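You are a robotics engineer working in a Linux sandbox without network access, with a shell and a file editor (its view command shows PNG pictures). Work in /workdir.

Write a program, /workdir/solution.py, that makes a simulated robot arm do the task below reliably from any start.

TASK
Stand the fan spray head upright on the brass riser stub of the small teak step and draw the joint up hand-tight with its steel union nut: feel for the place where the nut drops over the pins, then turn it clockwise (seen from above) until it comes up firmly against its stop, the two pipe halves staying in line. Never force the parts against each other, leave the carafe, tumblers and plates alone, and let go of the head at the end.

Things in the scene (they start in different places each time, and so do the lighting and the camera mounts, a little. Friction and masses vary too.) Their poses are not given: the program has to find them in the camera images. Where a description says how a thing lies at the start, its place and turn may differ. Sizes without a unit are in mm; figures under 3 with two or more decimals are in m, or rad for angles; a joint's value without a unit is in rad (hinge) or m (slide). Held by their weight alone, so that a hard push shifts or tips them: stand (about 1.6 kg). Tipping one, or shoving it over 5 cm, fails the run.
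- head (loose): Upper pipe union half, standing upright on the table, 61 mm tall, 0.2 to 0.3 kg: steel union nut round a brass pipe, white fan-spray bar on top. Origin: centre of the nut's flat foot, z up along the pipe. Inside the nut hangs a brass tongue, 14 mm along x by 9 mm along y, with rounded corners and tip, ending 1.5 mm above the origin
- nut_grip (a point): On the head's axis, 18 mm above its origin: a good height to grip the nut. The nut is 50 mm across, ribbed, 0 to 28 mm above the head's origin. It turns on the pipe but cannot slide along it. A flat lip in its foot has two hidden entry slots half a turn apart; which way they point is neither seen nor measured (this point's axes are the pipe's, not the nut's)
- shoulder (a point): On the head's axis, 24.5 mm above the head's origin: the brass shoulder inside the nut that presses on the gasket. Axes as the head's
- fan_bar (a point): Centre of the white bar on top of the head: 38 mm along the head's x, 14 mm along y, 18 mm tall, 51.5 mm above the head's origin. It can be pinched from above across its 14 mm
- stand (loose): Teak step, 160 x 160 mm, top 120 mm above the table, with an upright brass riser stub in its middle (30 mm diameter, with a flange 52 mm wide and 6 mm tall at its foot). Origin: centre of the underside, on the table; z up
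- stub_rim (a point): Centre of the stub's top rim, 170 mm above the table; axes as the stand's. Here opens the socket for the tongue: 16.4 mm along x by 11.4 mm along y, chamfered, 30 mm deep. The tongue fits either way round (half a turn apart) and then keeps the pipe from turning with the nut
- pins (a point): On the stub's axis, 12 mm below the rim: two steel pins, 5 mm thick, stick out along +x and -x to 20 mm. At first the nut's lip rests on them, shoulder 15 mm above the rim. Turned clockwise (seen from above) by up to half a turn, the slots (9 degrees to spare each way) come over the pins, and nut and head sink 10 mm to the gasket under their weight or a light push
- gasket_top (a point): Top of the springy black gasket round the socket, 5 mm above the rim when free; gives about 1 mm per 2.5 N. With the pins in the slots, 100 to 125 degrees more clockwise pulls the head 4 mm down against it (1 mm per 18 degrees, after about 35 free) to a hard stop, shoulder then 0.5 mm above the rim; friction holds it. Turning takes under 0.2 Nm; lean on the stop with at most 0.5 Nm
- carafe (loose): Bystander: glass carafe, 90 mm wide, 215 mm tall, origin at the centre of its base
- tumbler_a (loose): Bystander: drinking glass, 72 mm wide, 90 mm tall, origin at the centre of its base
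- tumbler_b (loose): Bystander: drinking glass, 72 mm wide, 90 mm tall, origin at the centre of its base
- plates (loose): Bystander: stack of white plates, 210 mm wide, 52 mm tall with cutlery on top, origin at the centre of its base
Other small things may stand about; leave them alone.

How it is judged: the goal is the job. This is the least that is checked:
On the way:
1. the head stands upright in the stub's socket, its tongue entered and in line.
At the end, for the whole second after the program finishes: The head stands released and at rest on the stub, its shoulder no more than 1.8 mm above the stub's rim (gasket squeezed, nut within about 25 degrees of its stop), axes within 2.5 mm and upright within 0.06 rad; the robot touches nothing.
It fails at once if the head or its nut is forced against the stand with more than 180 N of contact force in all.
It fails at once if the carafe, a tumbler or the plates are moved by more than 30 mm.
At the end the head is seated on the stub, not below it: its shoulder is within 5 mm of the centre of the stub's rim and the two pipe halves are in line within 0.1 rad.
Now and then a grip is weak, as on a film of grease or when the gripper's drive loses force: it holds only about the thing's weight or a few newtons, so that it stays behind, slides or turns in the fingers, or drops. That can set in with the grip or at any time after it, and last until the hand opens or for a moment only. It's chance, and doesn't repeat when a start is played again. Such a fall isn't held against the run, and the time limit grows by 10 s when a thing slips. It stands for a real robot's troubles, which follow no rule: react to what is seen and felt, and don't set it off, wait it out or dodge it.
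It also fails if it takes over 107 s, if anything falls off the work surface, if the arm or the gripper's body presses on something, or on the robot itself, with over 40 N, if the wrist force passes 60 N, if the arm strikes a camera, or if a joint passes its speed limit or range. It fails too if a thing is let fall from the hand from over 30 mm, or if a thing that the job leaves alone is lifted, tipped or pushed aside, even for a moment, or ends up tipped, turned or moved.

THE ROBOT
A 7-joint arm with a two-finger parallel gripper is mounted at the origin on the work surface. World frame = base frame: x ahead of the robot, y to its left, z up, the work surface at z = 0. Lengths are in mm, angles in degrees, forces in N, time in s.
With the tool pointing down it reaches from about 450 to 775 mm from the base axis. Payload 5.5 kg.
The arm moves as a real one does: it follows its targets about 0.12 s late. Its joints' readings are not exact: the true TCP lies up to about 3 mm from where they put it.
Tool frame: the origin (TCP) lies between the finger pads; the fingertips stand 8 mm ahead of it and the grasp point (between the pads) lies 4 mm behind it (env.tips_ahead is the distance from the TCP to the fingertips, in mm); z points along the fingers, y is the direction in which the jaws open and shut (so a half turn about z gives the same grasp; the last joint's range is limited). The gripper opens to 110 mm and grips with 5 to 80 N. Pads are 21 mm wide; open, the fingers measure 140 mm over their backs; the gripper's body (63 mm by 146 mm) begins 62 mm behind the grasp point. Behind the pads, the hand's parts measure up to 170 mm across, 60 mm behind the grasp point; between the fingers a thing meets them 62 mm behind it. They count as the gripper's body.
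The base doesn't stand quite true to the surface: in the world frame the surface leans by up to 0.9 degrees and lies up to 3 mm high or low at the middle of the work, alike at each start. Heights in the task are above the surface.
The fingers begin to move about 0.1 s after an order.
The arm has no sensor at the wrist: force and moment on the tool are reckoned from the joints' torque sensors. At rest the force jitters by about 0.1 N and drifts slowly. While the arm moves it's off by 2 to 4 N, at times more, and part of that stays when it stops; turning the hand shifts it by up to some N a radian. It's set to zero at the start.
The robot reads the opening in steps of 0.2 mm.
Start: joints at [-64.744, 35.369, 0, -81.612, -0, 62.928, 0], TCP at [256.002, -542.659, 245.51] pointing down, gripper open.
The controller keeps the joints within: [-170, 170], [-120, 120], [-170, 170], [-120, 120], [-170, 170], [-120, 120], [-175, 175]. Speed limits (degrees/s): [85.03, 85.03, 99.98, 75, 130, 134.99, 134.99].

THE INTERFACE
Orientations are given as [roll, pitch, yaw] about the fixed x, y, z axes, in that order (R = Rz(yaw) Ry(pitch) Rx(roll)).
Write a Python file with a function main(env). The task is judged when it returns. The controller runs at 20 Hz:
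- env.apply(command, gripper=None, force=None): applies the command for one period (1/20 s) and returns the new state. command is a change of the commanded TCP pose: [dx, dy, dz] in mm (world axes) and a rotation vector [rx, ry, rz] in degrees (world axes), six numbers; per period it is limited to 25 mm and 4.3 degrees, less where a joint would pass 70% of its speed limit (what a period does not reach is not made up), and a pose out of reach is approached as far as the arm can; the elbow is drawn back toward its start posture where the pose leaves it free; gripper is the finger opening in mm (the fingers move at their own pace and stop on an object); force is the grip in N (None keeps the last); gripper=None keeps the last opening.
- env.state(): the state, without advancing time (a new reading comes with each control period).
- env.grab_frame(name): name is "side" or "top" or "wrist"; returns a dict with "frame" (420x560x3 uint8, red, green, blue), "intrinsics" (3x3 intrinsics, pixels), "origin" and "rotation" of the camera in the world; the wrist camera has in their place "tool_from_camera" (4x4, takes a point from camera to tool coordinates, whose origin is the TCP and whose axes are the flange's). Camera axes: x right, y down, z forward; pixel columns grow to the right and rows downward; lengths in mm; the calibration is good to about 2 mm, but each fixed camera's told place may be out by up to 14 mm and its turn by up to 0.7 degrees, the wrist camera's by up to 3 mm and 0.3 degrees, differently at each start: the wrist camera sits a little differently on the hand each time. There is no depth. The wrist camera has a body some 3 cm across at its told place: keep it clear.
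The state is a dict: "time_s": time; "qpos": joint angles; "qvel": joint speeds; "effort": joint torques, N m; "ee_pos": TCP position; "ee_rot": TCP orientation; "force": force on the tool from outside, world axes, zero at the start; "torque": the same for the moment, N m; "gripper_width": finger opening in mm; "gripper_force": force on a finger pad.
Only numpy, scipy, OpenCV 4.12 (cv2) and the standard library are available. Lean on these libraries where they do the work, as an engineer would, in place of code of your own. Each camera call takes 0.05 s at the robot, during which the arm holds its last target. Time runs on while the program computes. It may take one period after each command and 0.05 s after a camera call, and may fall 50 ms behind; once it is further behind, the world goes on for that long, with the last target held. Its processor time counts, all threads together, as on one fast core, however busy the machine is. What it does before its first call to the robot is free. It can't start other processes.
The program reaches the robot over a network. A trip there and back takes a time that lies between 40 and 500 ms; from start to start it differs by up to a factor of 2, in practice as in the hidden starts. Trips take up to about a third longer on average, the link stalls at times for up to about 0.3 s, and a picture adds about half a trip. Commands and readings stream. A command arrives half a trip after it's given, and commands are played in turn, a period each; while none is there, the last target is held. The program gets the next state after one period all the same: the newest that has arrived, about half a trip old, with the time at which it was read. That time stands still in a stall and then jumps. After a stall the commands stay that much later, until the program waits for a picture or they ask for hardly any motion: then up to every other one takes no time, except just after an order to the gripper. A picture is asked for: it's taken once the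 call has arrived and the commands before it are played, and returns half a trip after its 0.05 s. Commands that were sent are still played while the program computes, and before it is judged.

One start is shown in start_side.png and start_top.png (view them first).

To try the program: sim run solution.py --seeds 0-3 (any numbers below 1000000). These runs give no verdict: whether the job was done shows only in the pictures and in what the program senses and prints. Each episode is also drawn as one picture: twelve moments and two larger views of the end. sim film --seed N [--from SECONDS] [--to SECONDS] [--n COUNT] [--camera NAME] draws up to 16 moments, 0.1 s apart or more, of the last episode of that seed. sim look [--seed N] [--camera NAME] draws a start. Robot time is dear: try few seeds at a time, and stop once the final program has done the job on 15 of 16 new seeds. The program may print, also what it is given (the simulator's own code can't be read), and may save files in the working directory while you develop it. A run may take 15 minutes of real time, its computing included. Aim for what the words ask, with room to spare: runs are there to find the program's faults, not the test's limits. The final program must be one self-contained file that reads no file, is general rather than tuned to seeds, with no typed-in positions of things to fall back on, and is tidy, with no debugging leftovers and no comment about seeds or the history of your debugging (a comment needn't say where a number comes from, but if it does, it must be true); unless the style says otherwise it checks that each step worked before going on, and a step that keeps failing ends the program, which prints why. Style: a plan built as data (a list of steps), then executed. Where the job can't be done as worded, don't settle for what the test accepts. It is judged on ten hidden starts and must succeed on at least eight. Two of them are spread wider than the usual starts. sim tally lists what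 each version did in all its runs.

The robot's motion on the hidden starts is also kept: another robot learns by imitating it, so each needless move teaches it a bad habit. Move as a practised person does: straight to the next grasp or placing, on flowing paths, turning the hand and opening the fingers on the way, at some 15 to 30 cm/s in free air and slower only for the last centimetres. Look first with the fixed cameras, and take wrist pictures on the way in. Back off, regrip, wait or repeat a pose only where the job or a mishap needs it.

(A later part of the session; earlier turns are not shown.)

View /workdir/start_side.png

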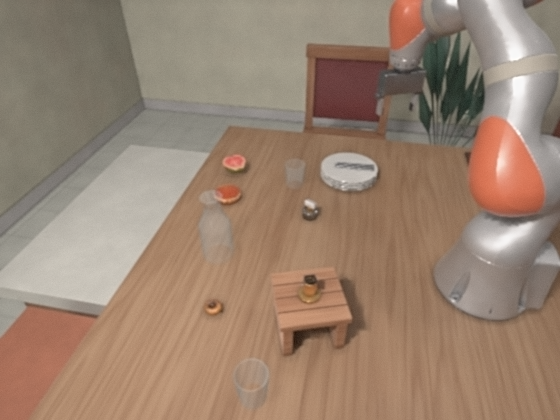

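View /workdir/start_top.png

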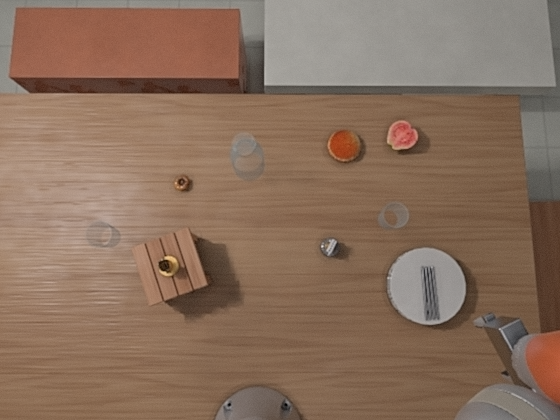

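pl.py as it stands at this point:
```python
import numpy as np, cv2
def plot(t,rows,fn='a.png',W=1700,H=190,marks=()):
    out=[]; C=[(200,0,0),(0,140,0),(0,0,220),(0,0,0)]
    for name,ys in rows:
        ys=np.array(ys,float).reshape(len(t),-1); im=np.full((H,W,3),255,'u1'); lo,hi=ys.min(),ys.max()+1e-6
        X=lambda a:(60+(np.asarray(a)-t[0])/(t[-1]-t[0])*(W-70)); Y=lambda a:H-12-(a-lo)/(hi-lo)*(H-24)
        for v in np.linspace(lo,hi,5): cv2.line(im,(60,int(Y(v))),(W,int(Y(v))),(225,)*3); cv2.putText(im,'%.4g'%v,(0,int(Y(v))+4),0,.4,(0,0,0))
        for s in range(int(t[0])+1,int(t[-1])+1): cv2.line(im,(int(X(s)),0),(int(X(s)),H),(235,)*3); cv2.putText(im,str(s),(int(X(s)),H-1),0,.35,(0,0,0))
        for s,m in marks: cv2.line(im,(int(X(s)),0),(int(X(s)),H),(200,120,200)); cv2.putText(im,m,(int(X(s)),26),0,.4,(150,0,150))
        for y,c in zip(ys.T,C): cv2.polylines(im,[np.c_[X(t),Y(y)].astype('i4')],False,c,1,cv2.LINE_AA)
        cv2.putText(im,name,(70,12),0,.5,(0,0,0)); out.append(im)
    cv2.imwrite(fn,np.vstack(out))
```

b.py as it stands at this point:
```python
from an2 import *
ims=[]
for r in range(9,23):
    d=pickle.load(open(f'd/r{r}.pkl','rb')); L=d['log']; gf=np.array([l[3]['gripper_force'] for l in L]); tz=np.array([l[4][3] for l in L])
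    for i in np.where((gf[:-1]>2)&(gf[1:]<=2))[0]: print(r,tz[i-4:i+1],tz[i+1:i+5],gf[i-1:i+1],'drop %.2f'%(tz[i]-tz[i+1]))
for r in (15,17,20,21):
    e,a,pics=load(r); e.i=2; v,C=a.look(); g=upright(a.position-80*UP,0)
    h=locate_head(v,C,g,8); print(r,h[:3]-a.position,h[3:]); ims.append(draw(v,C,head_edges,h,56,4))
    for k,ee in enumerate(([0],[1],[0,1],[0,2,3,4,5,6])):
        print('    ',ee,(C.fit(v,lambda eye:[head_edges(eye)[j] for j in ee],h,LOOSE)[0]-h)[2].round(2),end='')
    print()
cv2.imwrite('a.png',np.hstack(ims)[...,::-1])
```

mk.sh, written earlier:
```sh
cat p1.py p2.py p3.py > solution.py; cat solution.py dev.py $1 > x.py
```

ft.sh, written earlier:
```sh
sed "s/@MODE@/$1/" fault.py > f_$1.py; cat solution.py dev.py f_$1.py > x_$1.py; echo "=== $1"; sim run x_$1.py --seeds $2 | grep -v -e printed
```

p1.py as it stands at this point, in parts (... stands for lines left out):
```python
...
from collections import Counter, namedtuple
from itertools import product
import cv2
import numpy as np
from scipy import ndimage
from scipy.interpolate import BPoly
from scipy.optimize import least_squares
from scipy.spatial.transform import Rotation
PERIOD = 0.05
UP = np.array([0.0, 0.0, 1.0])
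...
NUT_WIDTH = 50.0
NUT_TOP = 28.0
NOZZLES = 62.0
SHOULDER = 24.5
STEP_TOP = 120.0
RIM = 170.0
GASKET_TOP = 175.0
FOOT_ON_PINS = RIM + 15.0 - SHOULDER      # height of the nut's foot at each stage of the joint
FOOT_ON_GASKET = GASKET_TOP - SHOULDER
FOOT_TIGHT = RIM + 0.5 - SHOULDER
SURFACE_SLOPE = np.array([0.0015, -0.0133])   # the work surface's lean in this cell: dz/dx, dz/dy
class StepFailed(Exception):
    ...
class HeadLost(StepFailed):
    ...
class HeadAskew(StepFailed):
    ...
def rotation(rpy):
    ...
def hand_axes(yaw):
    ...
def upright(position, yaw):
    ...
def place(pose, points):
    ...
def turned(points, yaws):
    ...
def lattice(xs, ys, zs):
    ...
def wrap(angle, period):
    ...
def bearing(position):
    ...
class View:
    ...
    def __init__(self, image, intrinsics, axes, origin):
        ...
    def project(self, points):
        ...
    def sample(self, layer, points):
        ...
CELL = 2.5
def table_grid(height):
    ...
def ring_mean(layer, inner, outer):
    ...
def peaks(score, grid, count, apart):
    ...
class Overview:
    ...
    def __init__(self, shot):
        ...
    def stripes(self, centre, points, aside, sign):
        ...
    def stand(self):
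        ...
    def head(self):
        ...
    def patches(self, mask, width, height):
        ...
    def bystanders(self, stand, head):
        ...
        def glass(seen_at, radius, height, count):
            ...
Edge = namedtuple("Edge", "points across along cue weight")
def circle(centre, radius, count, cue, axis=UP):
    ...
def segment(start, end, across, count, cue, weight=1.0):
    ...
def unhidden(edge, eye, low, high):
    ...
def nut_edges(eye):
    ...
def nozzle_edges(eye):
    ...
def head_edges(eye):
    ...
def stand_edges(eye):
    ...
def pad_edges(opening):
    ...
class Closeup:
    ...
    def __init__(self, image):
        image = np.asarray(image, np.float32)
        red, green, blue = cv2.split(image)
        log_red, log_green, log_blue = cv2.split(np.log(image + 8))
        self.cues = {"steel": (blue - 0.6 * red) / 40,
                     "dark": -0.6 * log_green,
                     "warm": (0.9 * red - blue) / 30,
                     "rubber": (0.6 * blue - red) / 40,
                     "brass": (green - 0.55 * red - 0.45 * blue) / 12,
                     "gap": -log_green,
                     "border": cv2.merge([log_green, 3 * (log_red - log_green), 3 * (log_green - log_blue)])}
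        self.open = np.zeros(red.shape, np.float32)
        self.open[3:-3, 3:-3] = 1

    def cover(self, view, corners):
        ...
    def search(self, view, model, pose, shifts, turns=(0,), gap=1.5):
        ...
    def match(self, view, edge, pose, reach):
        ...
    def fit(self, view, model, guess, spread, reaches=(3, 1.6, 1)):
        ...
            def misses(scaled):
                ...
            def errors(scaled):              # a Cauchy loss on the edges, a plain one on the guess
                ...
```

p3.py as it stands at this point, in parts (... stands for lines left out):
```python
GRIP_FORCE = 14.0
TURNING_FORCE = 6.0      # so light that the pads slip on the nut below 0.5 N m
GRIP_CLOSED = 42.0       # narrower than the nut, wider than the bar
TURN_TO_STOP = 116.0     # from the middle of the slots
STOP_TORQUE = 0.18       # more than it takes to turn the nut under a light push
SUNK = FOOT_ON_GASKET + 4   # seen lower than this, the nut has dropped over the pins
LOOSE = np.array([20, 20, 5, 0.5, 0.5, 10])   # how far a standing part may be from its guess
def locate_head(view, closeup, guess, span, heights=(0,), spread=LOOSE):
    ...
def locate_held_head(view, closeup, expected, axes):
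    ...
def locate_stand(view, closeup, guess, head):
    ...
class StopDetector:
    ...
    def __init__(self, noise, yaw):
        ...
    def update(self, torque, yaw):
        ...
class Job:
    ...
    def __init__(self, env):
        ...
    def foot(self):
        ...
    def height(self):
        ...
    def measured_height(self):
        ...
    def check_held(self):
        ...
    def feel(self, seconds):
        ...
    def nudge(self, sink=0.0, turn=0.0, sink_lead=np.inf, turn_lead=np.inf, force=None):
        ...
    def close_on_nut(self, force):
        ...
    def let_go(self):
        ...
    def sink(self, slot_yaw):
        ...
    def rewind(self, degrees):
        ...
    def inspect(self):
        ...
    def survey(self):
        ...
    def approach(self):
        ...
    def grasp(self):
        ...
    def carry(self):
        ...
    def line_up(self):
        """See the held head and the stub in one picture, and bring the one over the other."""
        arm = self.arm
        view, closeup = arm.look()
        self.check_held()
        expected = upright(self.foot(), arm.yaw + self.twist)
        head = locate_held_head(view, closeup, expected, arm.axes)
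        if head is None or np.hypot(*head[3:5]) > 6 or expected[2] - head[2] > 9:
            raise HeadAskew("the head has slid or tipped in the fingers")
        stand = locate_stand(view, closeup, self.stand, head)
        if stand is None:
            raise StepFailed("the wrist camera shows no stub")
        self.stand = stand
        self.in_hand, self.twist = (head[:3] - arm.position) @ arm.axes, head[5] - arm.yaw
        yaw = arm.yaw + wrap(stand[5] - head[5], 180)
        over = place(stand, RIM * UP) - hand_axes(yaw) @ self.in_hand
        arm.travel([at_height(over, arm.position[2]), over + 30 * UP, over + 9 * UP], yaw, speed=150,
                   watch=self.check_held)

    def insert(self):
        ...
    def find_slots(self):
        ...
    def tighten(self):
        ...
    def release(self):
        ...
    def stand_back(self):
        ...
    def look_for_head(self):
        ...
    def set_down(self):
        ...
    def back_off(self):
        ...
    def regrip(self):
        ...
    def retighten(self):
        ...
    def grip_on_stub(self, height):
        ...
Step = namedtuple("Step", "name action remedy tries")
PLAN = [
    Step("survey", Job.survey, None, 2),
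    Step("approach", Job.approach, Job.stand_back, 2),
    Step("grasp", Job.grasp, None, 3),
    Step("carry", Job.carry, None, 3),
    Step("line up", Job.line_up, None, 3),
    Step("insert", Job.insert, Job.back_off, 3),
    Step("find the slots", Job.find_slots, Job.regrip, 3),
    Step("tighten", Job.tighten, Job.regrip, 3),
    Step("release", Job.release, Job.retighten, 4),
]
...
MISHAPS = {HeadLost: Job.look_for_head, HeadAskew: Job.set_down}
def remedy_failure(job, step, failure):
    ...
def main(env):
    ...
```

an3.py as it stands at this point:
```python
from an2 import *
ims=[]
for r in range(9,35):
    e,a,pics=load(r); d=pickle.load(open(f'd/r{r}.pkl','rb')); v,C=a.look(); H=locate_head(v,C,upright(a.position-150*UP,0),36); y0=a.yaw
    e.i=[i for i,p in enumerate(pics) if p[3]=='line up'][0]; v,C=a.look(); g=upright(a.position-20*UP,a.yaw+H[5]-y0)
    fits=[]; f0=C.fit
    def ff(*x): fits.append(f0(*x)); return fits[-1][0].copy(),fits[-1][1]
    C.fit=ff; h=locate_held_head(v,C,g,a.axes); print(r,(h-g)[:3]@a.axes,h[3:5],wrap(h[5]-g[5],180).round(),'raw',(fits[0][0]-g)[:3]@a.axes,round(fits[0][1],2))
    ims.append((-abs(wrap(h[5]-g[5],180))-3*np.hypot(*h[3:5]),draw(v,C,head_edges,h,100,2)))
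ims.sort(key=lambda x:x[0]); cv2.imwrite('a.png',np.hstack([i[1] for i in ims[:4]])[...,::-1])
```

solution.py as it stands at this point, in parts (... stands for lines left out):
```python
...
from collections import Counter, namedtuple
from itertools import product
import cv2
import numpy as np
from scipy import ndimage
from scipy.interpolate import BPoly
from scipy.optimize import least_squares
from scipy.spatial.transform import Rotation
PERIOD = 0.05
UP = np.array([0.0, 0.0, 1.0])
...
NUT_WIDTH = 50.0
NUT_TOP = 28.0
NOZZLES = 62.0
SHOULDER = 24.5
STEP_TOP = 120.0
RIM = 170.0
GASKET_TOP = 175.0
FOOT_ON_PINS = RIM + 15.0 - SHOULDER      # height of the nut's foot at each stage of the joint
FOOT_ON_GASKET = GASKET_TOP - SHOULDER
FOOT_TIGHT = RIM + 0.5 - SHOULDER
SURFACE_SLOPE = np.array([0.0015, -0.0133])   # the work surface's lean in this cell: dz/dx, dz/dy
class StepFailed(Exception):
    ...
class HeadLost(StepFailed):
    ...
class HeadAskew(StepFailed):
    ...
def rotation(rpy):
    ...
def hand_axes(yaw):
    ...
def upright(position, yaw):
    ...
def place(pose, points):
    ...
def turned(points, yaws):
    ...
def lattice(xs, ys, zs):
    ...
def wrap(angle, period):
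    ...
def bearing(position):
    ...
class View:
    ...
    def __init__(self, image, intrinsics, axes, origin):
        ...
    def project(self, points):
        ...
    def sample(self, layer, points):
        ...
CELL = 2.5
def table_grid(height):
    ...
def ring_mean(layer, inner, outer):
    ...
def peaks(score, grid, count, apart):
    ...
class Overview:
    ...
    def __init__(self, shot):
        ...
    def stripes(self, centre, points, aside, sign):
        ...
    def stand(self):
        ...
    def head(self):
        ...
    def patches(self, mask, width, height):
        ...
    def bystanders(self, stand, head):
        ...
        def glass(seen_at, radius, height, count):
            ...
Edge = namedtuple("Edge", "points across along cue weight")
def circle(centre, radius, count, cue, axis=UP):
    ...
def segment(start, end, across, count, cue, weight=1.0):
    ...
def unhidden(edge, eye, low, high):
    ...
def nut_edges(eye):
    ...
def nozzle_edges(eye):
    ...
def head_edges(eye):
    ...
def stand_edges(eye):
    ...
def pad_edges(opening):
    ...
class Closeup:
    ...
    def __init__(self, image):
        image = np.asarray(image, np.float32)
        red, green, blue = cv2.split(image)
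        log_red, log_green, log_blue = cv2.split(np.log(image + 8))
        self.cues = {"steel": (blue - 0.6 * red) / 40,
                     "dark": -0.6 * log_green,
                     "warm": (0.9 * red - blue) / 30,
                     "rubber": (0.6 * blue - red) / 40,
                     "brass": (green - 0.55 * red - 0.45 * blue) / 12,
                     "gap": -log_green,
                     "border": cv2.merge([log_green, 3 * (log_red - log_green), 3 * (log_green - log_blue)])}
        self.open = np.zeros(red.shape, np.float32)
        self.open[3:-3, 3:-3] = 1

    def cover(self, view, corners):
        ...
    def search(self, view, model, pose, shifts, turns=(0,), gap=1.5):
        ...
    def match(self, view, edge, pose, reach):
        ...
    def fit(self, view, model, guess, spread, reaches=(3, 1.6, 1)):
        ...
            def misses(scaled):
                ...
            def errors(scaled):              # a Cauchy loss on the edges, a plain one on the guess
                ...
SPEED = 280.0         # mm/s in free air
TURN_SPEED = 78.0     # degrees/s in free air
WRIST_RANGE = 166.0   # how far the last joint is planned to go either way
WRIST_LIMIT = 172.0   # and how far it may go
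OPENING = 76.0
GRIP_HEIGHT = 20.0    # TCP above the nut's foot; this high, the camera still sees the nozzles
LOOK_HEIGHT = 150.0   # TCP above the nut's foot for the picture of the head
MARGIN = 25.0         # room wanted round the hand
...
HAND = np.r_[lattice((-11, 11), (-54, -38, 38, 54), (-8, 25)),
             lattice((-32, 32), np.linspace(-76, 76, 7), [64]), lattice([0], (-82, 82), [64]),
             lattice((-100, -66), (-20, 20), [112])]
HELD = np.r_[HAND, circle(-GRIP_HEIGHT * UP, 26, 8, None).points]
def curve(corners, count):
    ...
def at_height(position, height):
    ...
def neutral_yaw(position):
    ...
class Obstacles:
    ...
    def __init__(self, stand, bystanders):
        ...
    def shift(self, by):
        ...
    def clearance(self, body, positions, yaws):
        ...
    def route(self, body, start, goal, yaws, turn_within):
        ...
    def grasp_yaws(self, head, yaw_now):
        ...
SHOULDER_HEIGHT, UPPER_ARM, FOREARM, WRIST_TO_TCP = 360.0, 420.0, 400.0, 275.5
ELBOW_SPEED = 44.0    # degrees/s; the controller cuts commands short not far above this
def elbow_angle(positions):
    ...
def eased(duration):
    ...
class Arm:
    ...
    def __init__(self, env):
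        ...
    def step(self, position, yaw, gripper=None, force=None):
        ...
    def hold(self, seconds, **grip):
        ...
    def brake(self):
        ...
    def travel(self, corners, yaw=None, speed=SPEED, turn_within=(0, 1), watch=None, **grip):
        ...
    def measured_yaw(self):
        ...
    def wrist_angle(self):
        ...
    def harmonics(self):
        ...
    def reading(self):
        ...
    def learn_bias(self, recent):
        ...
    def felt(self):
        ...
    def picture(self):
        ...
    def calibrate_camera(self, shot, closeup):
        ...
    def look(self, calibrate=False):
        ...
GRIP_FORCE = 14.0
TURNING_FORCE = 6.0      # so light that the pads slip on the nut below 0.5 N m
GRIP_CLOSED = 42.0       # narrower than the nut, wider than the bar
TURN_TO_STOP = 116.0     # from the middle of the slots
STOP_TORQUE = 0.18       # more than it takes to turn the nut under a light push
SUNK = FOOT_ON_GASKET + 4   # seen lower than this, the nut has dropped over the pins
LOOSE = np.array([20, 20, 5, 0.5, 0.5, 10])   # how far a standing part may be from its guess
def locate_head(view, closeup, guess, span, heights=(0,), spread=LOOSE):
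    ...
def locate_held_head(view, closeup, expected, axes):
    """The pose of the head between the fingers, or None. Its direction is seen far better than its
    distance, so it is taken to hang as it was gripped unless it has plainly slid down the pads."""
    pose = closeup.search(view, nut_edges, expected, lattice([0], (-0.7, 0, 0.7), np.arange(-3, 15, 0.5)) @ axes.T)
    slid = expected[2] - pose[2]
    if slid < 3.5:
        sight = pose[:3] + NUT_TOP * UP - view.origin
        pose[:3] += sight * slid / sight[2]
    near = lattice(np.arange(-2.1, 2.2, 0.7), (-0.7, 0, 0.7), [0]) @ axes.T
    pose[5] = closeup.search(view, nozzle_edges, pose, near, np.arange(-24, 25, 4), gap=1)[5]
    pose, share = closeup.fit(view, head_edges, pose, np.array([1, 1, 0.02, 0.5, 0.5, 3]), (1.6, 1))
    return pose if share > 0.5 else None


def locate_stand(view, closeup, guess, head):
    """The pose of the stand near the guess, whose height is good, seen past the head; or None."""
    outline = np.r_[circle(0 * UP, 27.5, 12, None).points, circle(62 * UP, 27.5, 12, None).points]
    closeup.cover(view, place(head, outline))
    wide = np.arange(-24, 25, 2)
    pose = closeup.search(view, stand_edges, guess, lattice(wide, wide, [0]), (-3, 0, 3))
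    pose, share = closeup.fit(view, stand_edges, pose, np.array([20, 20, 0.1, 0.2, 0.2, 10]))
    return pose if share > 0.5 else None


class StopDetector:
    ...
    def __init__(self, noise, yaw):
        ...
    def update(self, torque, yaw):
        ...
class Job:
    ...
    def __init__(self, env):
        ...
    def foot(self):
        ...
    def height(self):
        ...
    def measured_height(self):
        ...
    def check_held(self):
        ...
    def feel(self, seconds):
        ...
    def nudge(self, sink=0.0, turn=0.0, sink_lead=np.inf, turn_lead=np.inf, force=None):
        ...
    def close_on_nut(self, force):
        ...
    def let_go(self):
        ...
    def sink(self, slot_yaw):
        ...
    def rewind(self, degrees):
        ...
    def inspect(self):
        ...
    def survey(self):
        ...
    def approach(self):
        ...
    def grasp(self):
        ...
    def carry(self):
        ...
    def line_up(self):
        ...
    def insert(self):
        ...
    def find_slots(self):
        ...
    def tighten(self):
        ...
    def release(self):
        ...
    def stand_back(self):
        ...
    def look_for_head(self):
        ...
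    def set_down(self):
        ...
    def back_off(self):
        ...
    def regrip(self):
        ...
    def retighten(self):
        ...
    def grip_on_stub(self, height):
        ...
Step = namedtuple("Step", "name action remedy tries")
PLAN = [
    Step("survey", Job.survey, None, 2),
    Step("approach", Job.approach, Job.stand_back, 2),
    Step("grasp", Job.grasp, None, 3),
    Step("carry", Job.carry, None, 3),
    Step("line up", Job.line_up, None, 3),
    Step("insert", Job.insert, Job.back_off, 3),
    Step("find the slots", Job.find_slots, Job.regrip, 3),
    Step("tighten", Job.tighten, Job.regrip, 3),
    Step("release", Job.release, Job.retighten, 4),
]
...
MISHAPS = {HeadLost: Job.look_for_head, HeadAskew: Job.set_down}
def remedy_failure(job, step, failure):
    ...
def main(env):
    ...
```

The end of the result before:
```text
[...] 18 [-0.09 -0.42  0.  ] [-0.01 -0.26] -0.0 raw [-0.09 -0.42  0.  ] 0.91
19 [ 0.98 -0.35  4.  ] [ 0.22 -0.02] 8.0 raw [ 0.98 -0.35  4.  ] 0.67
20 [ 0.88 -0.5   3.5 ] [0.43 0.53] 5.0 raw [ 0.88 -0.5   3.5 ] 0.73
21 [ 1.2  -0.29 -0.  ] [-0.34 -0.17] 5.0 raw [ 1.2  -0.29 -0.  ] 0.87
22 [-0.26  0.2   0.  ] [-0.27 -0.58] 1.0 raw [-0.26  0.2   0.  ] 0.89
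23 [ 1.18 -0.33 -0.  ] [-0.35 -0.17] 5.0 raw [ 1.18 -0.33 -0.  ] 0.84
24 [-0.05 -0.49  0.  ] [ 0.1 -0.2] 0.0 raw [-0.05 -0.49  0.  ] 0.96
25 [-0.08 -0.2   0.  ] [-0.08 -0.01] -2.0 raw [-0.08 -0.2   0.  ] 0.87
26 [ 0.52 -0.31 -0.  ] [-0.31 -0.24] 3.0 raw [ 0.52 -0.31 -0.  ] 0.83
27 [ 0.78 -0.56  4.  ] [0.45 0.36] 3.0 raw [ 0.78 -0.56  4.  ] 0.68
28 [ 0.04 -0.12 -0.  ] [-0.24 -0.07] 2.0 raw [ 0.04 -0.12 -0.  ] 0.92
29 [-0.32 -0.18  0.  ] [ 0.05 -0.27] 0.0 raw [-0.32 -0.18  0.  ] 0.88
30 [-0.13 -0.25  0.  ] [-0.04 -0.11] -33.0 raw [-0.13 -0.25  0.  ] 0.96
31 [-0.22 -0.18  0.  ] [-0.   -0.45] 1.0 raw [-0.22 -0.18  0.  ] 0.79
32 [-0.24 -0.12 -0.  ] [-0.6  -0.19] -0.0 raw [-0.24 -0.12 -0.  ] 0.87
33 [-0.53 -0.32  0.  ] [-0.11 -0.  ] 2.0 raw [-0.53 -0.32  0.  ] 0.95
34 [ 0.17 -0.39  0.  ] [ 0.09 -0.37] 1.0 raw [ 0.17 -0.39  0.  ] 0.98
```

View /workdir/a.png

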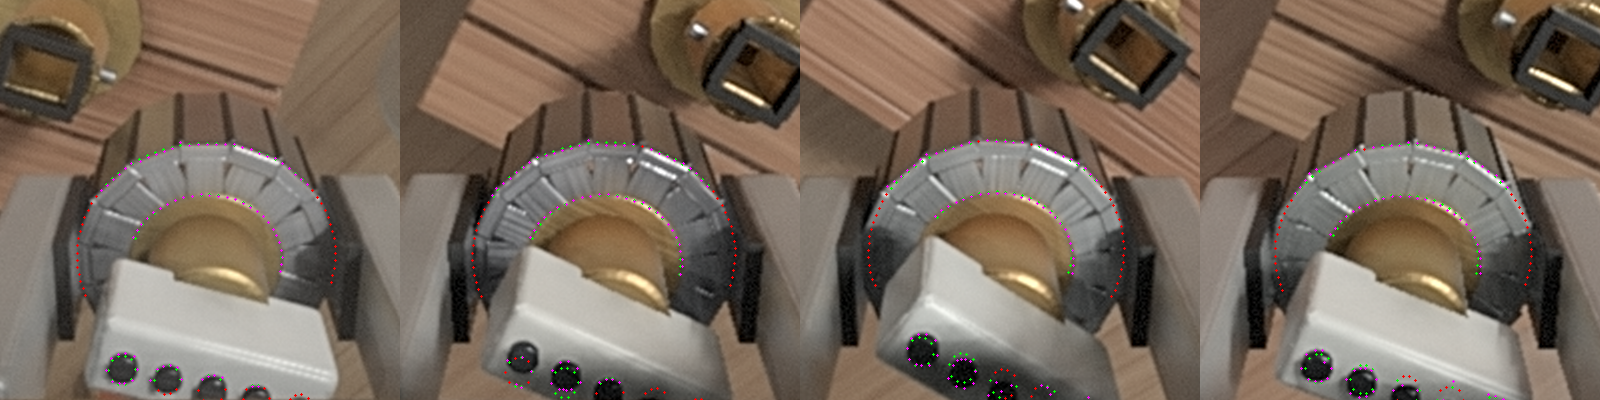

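```bash
cd /workdir; python3 - <<'E'
s=open('p3.py').read()
a=s.index("    pose = closeup.search(view, nut_edges, expected");b=s.index("def locate_stand")
s=s[:a]+'''    near = lattice(np.arange(-2.1, 2.2, 0.7), (-0.7, 0, 0.7), [0]) @ axes.T
    for slides in ([0], np.arange(2, 15, 0.5)):
        pose = closeup.search(view, nut_edges, expected, lattice([0], [0], slides) @ axes.T, gap=0.8)
        pose = closeup.search(view, head_edges, pose, near, np.arange(-20, 21, 4), gap=0.8)
        pose, share = closeup.fit(view, head_edges, pose, np.array([1, 1, 0.02, 0.5, 0.5, 3]), (1.2, 0.8))
        if share > 0.55 and abs((pose - expected)[:3] @ axes[:, 0]) < 2:
            return pose
    return None


'''+s[b:]
open('p3.py','w').write(s)
E
sh mk.sh; sed -i 's/range(9,35)/[*range(9,30),31,32,33,34]/' an3.py; python3 an3.py | cut -c1-50,75- >o1; cp a.png c.png;  sed -i 's/"dark": -0.6 \* log_green,/"dark": -np.sqrt(green) \/ 7,/' solution.py; python3 an3.py | cut -c1-50,75- > o2; paste o1 o2
```

View /workdir/c.png

```text
9 [0.28 0.16 0.  ] [-0.17 -0.2 ] -3.0 raw [0.28 0.	9 [0.29 0.16 0.  ] [-0.16 -0.22] -2.0 raw [0.29 0.
10 [-1.01 -0.28  0.  ] [ 0.06 -0.15] -0.0 raw [-1.	10 [-0.99 -0.28  0.  ] [ 0.03 -0.18] -0.0 raw [-0.
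11 [-0.05 -0.37  0.  ] [-0.01 -0.45] -0.0 raw [-0.	11 [-0.07 -0.35  0.  ] [-0.02 -0.44] -0.0 raw [-0.
12 [-0.22  0.38  0.  ] [-0.23 -0.24] -3.0 raw [-0.	12 [-0.19  0.36  0.  ] [-0.2  -0.24] -3.0 raw [-0.
13 [ 0.37 -0.13  0.  ] [-0.02 -0.43] 1.0 raw [ 0.3	13 [ 0.39 -0.13  0.  ] [-0.05 -0.43] 1.0 raw [ 0.3
14 [ 0.7  -0.14 -0.  ] [-0.23 -0.41] 3.0 raw [ 0.7	14 [ 0.7  -0.13  0.  ] [-0.21 -0.39] 3.0 raw [ 0.7
15 [-1.   -0.36  0.  ] [-0.   -0.09] 2.0 raw [-1. 	15 [-0.98 -0.35  0.  ] [-0.05 -0.1 ] 2.0 raw [-0.9
16 [-0.41 -0.34 -0.  ] [ 0.17 -0.08] 1.0 raw [-0.4	16 [-0.37 -0.36 -0.  ] [ 0.14 -0.13] 1.0 raw [-0.3
17 [-0.07 -0.26 -0.  ] [ 0.21 -0.34] 1.0 raw [-0.0	17 [-0.03 -0.24 -0.  ] [ 0.15 -0.33] 0.0 raw [-0.0
18 [-0.04 -0.41  0.  ] [-0.07 -0.3 ] 0.0 raw [-0.0	18 [-0.04 -0.39  0.  ] [-0.1 -0.3] 0.0 raw [-0.04 
19 [-0.8  -0.29 -0.  ] [ 0.06 -0.33] -0.0 raw [-0.	19 [-0.77 -0.26 -0.  ] [-0.01 -0.3 ] -0.0 raw [-0.
20 [-0.22 -0.37  0.  ] [-0.22 -0.44] 3.0 raw [-0.2	20 [-0.3  -0.31  0.  ] [-0.13 -0.3 ] -1.0 raw [-0.
21 [ 1.42 -0.31 -0.  ] [-0.11 -0.  ] 6.0 raw [ 1.4	21 [ 1.43 -0.31 -0.  ] [-0.1   0.04] 5.0 raw [ 1.4
22 [-0.23  0.03  0.  ] [-0.22 -0.54] 3.0 raw [-0.2	22 [-0.23  0.05  0.  ] [-0.23 -0.52] 3.0 raw [-0.2
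23 [ 1.4  -0.35 -0.  ] [-0.12 -0.01] 6.0 raw [ 1.4	23 [ 1.41 -0.35 -0.  ] [-0.11  0.03] 6.0 raw [ 1.4
24 [ 0.02 -0.46  0.  ] [ 0.01 -0.23] 0.0 raw [ 0.0	24 [ 0.01 -0.46  0.  ] [-0.   -0.24] 0.0 raw [ 0.0
25 [ 0.13 -0.3   0.  ] [-0.12 -0.22] -1.0 raw [ 0.	25 [ 0.13 -0.21  0.  ] [-0.22 -0.21] -1.0 raw [ 0.
26 [ 0.39 -0.34 -0.  ] [-0.55 -0.35] 2.0 raw [ 0.3	26 [ 0.38 -0.31  0.  ] [-0.53 -0.34] 2.0 raw [ 0.3
27 [-0.87 -0.3  -0.  ] [-0.09  0.04] 1.0 raw [-0.8	27 [-0.85 -0.26  0.  ] [-0.15  0.13] 1.0 raw [-0.8
28 [ 0.15 -0.18 -0.  ] [-0.17  0.03] 2.0 raw [ 0.1	28 [ 0.14 -0.17 -0.  ] [-0.16  0.03] 2.0 raw [ 0.1
29 [-0.23 -0.12  0.  ] [-0.12 -0.32] 1.0 raw [-0.2	29 [-0.22 -0.11  0.  ] [-0.15 -0.33] 1.0 raw [-0.2
31 [-0.05 -0.16  0.  ] [-0.19 -0.58] 2.0 raw [-0.0	31 [-0.06 -0.15  0.  ] [-0.15 -0.53] -1.0 raw [-0.
32 [-0.22 -0.23 -0.  ] [-0.54 -0.09] -0.0 raw [-0.	32 [-0.21 -0.14 -0.  ] [-0.56 -0.16] -0.0 raw [-0.
33 [-0.57 -0.33 -0.  ] [ 0.01 -0.02] -0.0 raw [-0.	33 [-0.54 -0.32 -0.  ] [-0.01 -0.03] -1.0 raw [-0.
34 [ 0.19 -0.36  0.  ] [ 0.09 -0.3 ] 1.0 raw [ 0.1	34 [ 0.2  -0.34  0.  ] [ 0.06 -0.28] 0.0 raw [ 0.2
```

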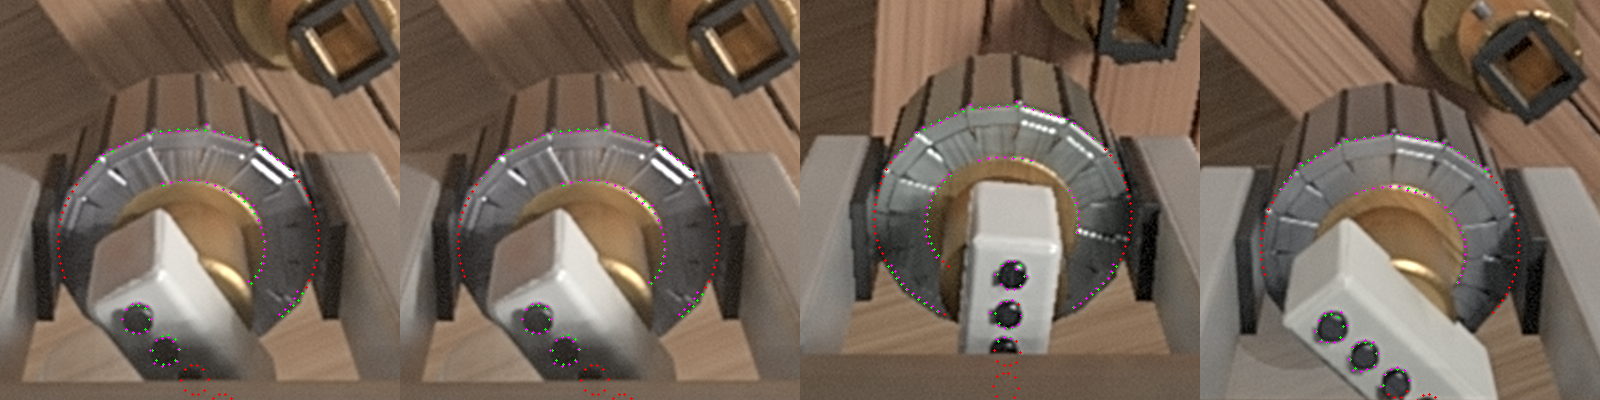

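```bash
cd /workdir; sed -i 's/"dark": -0.6 \* log_green,/"dark": -np.sqrt(green) \/ 7,/' p1.py; sed -i 's/if share > 0.55 and abs((pose - expected)\[:3\] @ axes\[:, 0\]) < 2:/if share > 0.55 and (pose - expected)[:3] @ axes[:, 0] > -2:/' p3.py
cat >> fault.py <<'E'
if _MODE=='slid':
    _g=PLAN[2].action
    def _gg(job):
        job.head=job.head+[0,0,6,0,0,0]; _g(job)
    PLAN[2]=PLAN[2]._replace(action=_gg)
if _MODE=='inslot':
    _t=PLAN[7].action
    def _tt(job):
        if not _F['done']:
            _F['done']=True; a=job.arm; p=a.position.copy(); a.travel([p+30*UP],speed=40); a.hold(.3); PLAN[5].action(job); PLAN[6].action(job)
        _t(job)
    PLAN[7]=PLAN[7]._replace(action=_tt)
if _MODE=='ccw':
    def _gy(self,head,yaw_now):
        i=neutral_yaw(self.stand)-30; return i-wrap(self.stand[5]-head[5],180),i
    Obstacles.grasp_yaws=_gy
E
sh mk.sh; sh ft.sh slid 54; sh ft.sh off5.5 55; sh ft.sh inslot 56; sh ft.sh ccw 41; sim run x.py --seeds 106
```

```text
=== slid
seed 54: ran (36.63 s, 0.73 s of it while the program computed)
  peaks (forces smoothed over 0.04 s; joint_speed as a share of its limit): {'wrist_N': 30.73, 'joint_speed': 0.7}
    [3.5] approach q7 -36 H [423.08  51.32  -3.59   0.18  -0.21 -50.38] cam [-0.39 -1.19 -1.6 ] yaws 235 289 room [96.5]
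       lowfit line up head_edges [ 466.3  -200.67  212.61    0.01    0.06   -5.67] 0.64
    [8.1] line up q7 -136 inhand [-1.96  0.43 20.  ] twist -295.2 S [ 423.61 -202.77   -0.26    0.07    0.06    4.03]
    [8.4] insert q7 -137 h 177.2 inhand [-1.96  0.43 20.  ] turned -999 yaw 299 felt [ 0.88 -0.5   5.11 -0.09]
    insert: the tongue did not enter the socket
       lowfit line up head_edges [ 464.09 -198.35  212.72    0.06    0.12    3.87] 0.65
    [10.7] line up q7 -141 inhand [-2.04  0.51 20.  ] twist -295.4 S [ 424.07 -203.24   -0.27    0.02    0.05    3.54]
    [10.9] insert q7 -141 h 178.1 inhand [-2.04  0.51 20.  ] turned -999 yaw 299 felt [ 0.89 -2.67  4.5   0.18]
    insert: the tongue did not enter the socket
    [20.7] approach q7 -51 H [423.15  47.73  -2.95   0.09  -0.28 -49.41] cam [-0.39 -1.19 -1.6 ] yaws 237 291 room [94.39]
       lowfit line up head_edges [ 464.27 -204.65  212.66    0.1     0.17   -8.04] 0.62
    [25.5] line up q7 -134 inhand [ 0.27 -0.13 25.5 ] twist -286.6 S [ 424.26 -203.76   -0.28    0.07    0.06    3.72]
    [26.9] insert q7 -135 h 161.6 inhand [ 0.27 -0.13 25.5 ] turned -999 yaw 290 felt [ 1.32 -0.54  6.54 -0.35]
    [30.0] find the slots q7 -61 h 150.7 inhand [ 0.31 -0.17 26.93] turned -0 yaw 209 felt [-0.57  1.01  2.01 -0.05]
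    [33.9] tighten q7 59 h 146.1 inhand [ 0.26 -0.05 26.93] turned 127 yaw 83 felt [-0.41  0.72  3.08  0.35]
    The nut stopped against 0.34 N m.
    [35.2] release q7 65 rel [-0.04  0.69] 0.2 pipe -19 noise 0.16
    max side 6.4 up 33.6 tz 0.55
    Done: the head stands tight on the stub.
    saved r35
seed 54 drawn, picture: /workdir/pics/film_40_54.png
1 run
=== off5.5
seed 55: ran (23.89 s, 0.49 s of it while the program computed)
  peaks (forces smoothed over 0.04 s; joint_speed as a share of its limit): {'wrist_N': 14.58, 'joint_speed': 0.69}
    [4.0] approach q7 26 H [548.18 146.97  -5.42  -0.49  -0.    38.33] cam [ 1.29 -0.27  2.22] yaws 178 302 room [75.79]
       lowfit line up head_edges [ 519.8  -107.01  210.83   -0.17    0.09  166.85] 0.74
    [9.2] line up q7 -125 inhand [ 0.63 -0.24 20.  ] twist -136.5 S [ 486.16 -111.77   -2.07    0.13   -0.25  -15.71]
    [9.9] insert q7 -126 h 173.5 inhand [ 0.63 -0.24 20.  ] turned -999 yaw 301 felt [0.59 0.33 5.03 0.04]
    insert: the tongue did not enter the socket
       lowfit line up head_edges [ 463.38 -147.17  210.94   -0.08    0.19  165.15] 0.77
    [12.2] line up q7 -130 inhand [ 0.71 -0.25 20.  ] twist -135.7 S [ 483.16 -115.82   -2.07    0.14   -0.27  -15.56]
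    [14.4] insert q7 -132 h 160.1 inhand [ 0.71 -0.25 20.  ] turned -999 yaw 300 felt [-1.46 -0.54  6.54  0.16]
    [16.9] find the slots q7 -83 h 151.6 inhand [ 0.74 -0.27 19.9 ] turned 0 yaw 246 felt [-0.88 -0.17 -0.46  0.1 ]
    [21.0] tighten q7 36 h 146.3 inhand [ 0.42 -0.45 19.9 ] turned 126 yaw 120 felt [0.97 2.27 2.6  0.37]
    The nut stopped against 0.32 N m.
    [22.4] release q7 42 rel [0.34 0.89] 1.8 pipe -20 noise 0.10
    max side 5.1 up 16.8 tz 0.40
    Done: the head stands tight on the stub.
    saved r36
seed 55 drawn, picture: /workdir/pics/film_41_55.png
1 run
=== inslot
seed 56: ran (24.54 s, 0.22 s of it while the program computed)
  peaks (forces smoothed over 0.04 s; joint_speed as a share of its limit): {'wrist_N': 11.37, 'joint_speed': 0.4}
    [3.9] approach q7 -145 H [ 508.2  -170.24   -0.57   -0.17   -0.15    6.42] cam [ 1.19  1.29 -0.74] yaws 323 331 room [139.41]
    [8.4] line up q7 -126 inhand [-0.03 -0.47 20.  ] twist -315.9 S [450.13 132.4   -4.69   0.01  -0.    12.35]
    [10.2] insert q7 -127 h 160.3 inhand [-0.03 -0.47 20.  ] turned -999 yaw 328 felt [-0.52 -1.42  5.35 -0.03]
    [12.3] find the slots q7 -90 h 150.7 inhand [-0.03 -0.47 20.07] turned -0 yaw 285 felt [-0.84 -0.15  0.99  0.09]
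    [17.2] insert q7 -89 h 150.5 inhand [-0.03 -0.47 20.07] turned 0 yaw 285 felt [ 1.17 -0.28  0.77  0.1 ]
    [17.2] find the slots q7 -89 h 150.5 inhand [-0.03 -0.47 20.07] turned 0 yaw 285 felt [ 1.17 -0.28  0.77  0.1 ]
    [21.8] tighten q7 26 h 146.4 inhand [-0.25 -0.23 20.07] turned 126 yaw 160 felt [ 2.73 -2.51  4.82  0.41]
    The nut stopped against 0.35 N m.
    [23.1] release q7 30 rel [-0.02 -0.29] 1.0 pipe -20 noise 0.06
    max side 5.2 up 15.3 tz 0.42
    Done: the head stands tight on the stub.
    saved r37
seed 56 drawn, picture: /workdir/pics/film_42_56.png
1 run
=== ccw
seed 41: ran (19.02 s, 0.28 s of it while the program computed)
  peaks (forces smoothed over 0.04 s; joint_speed as a share of its limit): {'wrist_N': 12.02, 'joint_speed': 0.4}
    [3.0] approach q7 -4 H [ 473.54 -103.01   -1.82   -0.42    0.08   28.52] cam [1.16 0.36 2.46] yaws 182 174 room [123.61]
    [7.5] line up q7 35 inhand [-0.05  0.22 20.  ] twist -153.7 S [467.29 197.08  -5.8   -0.24   0.14  18.28]
    [9.2] insert q7 33 h 160.4 inhand [-0.05  0.22 20.  ] turned -999 yaw 172 felt [0.54 0.85 5.98 0.09]
    [13.2] find the slots q7 -72 h 150.5 inhand [-0.14  0.06 20.3 ] turned 0 yaw 284 felt [-0.53 -1.4   1.15 -0.15]
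    [16.3] tighten q7 31 h 146.1 inhand [-0.15  0.06 20.3 ] turned 119 yaw 165 felt [1.52 0.32 5.25 0.36]
    The nut stopped against 0.34 N m.
    [17.6] release q7 34 rel [-0.21  0.18] 1.3 pipe 20 noise 0.03
    max side 4.7 up 15.0 tz 0.36
    Done: the head stands tight on the stub.
    saved r38
seed 41 drawn, picture: /workdir/pics/film_43_41.png
1 run
seed 106: ran (18.93 s, 0.27 s of it while the program computed)
  peaks (forces smoothed over 0.04 s; joint_speed as a share of its limit): {'wrist_N': 9.12, 'joint_speed': 0.47}
  printed:
    [3.9] approach q7 -76 H [685.97  40.9   -3.49  -0.12  -0.22 -35.65] cam [-0.11  0.75  1.46] yaws 269 305 room [19.86]
    [8.3] line up q7 -126 inhand [ 0.27 -0.35 20.  ] twist -303.7 S [687.19 -94.42  -1.73   0.    -0.09  -2.34]
    [10.3] insert q7 -128 h 160.2 inhand [ 0.27 -0.35 20.  ] turned -999 yaw 301 felt [ 0.67 -1.69  5.21 -0.05]
    [12.3] find the slots q7 -95 h 151.4 inhand [ 0.31 -0.34 19.92] turned -0 yaw 266 felt [ 0.43  1.38  0.62 -0.02]
    [16.1] tighten q7 24 h 146.3 inhand [ 0.17 -0.4  19.92] turned 124 yaw 142 felt [ 0.56 -0.08  2.61  0.38]
    The nut stopped against 0.31 N m.
    [17.5] release q7 27 rel [-0.13  0.72] 0.9 pipe -20 noise 0.07
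    max side 4.2 up 11.7 tz 0.41
    Done: the head stands tight on the stub.
    saved r39
seed 106 drawn, picture: /workdir/pics/film_44_106.png
1 run
```

```bash
cd /workdir; python3 - <<'E'
s=open('p3.py').read()
s=s.replace('''    for slides in ([0], np.arange(2, 15, 0.5)):''','''    fits = []
    for slides, favour in (([0], 0.05), (np.arange(2, 15, 0.5), 0)):''').replace('''        if share > 0.55 and (pose - expected)[:3] @ axes[:, 0] > -2:
            return pose
    return None
''','''        off_middle = abs((pose - expected)[:3] @ axes[:, 0])
        fits.append((share + favour - 0.2 * max(off_middle - 1.2, 0), pose))
        if fits[0][0] > 0.8:
            break
    score, pose = max(fits, key=lambda fit: fit[0])
    return pose if score > 0.5 else None
''').replace("over + 30 * UP, over + 9 * UP","over + 30 * UP, over + 11 * UP")
open('p3.py','w').write(s)
E
sh mk.sh; sed -i 's/\[\*range(9,30),31,32,33,34\]/[*range(9,30),*range(31,40)]/' an3.py; python3 an3.py | sed 's/raw.*\]//' | tr '\n' '|' | fold -w 200; cat > b.py <<'E'
import pickle,numpy as np,sys
from pl import *
lim=np.array([85,85,100,75,130,135,135])
for r in (13,28,35,36,39):
    L=pickle.load(open(f'd/r{r}.pkl','rb'))['log']; v=np.array([abs(l[3]['qvel'])/lim for l in L]); i=v.max(1).argmax(); print(r,L[i][0],round(L[i][3]['time_s'],1),v[i].round(2))
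L=pickle.load(open(f'd/r37.pkl','rb'))['log'][:200]; t=np.array([l[3]['time_s'] for l in L]); P=np.array([l[1] for l in L]); Y=np.array([l[2] for l in L])
plot(t[1:],[('speed',np.linalg.norm(np.diff(P,axis=0),axis=1)*20),('yawrate',np.diff(Y)*20),('z',P[1:,2])],marks=[(t[i],L[i][0]) for i in range(1,len(L)) if L[i][0]!=L[i-1][0]])
E
python3 b.py
```

View /workdir/a.png

```text
9 [0.29 0.16 0.  ] [-0.16 -0.22] -2.0  0.94|10 [-0.99 -0.28  0.  ] [ 0.03 -0.18] -0.0  0.9|11 [-0.07 -0.35  0.  ] [-0.02 -0.44] -0.0  0.93|12 [-0.19  0.36  0.  ] [-0.2  -0.24] -3.0  0.85|13 [ 0.39 -0.
13  0.  ] [-0.05 -0.43] 1.0  0.96|14 [ 0.7  -0.13  0.  ] [-0.21 -0.39] 3.0  0.9|15 [-0.98 -0.35  0.  ] [-0.05 -0.1 ] 2.0  0.96|16 [-0.37 -0.36 -0.  ] [ 0.14 -0.13] 1.0  0.9|17 [-0.03 -0.24 -0.  ] [ 0.
15 -0.33] 0.0  0.94|18 [-0.04 -0.39  0.  ] [-0.1 -0.3] 0.0  0.91|19 [-0.77 -0.26 -0.  ] [-0.01 -0.3 ] -0.0  0.92|20 [-0.3  -0.31  0.  ] [-0.13 -0.3 ] -1.0  0.86|21 [ 1.43 -0.31 -0.  ] [-0.1   0.04] 5.
0  0.84|22 [-0.23  0.05  0.  ] [-0.23 -0.52] 3.0  0.87|23 [ 1.41 -0.35 -0.  ] [-0.11  0.03] 6.0  0.8|24 [ 0.01 -0.46  0.  ] [-0.   -0.24] 0.0  0.96|25 [ 0.13 -0.21  0.  ] [-0.22 -0.21] -1.0  0.89|26 [
 0.38 -0.31  0.  ] [-0.53 -0.34] 2.0  0.82|27 [-0.85 -0.26  0.  ] [-0.15  0.13] 1.0  0.85|28 [ 0.14 -0.17 -0.  ] [-0.16  0.03] 2.0  0.9|29 [-0.22 -0.11  0.  ] [-0.15 -0.33] 1.0  0.91|31 [-0.06 -0.15  
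0.  ] [-0.15 -0.53] -1.0  0.8|32 [-0.21 -0.14 -0.  ] [-0.56 -0.16] -0.0  0.87|33 [-0.54 -0.32 -0.  ] [-0.01 -0.03] -1.0  0.95|34 [ 0.2  -0.34  0.  ] [ 0.06 -0.28] 0.0  0.96|35 [-0.13  0.06  3.  ] [-0.
73 -0.45] -2.0  0.64|36 [ 0.63 -0.23 -0.  ] [-0.17  0.1 ] 3.0  0.74|37 [-0.04 -0.47  0.  ] [-0.07 -0.21] 0.0  0.95|38 [-0.05  0.22 -0.  ] [-0.45 -0.15] -0.0  0.84|39 [ 0.27 -0.35 -0.  ] [ 0.22 -0.22] 
0.0  0.94|13 carry 7.9 [0.14 0.33 0.01 0.68 0.01 0.17 0.2 ]
28 carry 7.1 [0.32 0.07 0.11 0.24 0.06 0.1  0.69]
35 insert 12.3 [0.44 0.01 0.07 0.18 0.03 0.1  0.7 ]
36 carry 7.3 [0.31 0.06 0.1  0.04 0.03 0.03 0.69]
39 line up 8.0 [0.04 0.19 0.04 0.47 0.03 0.14 0.01]
```

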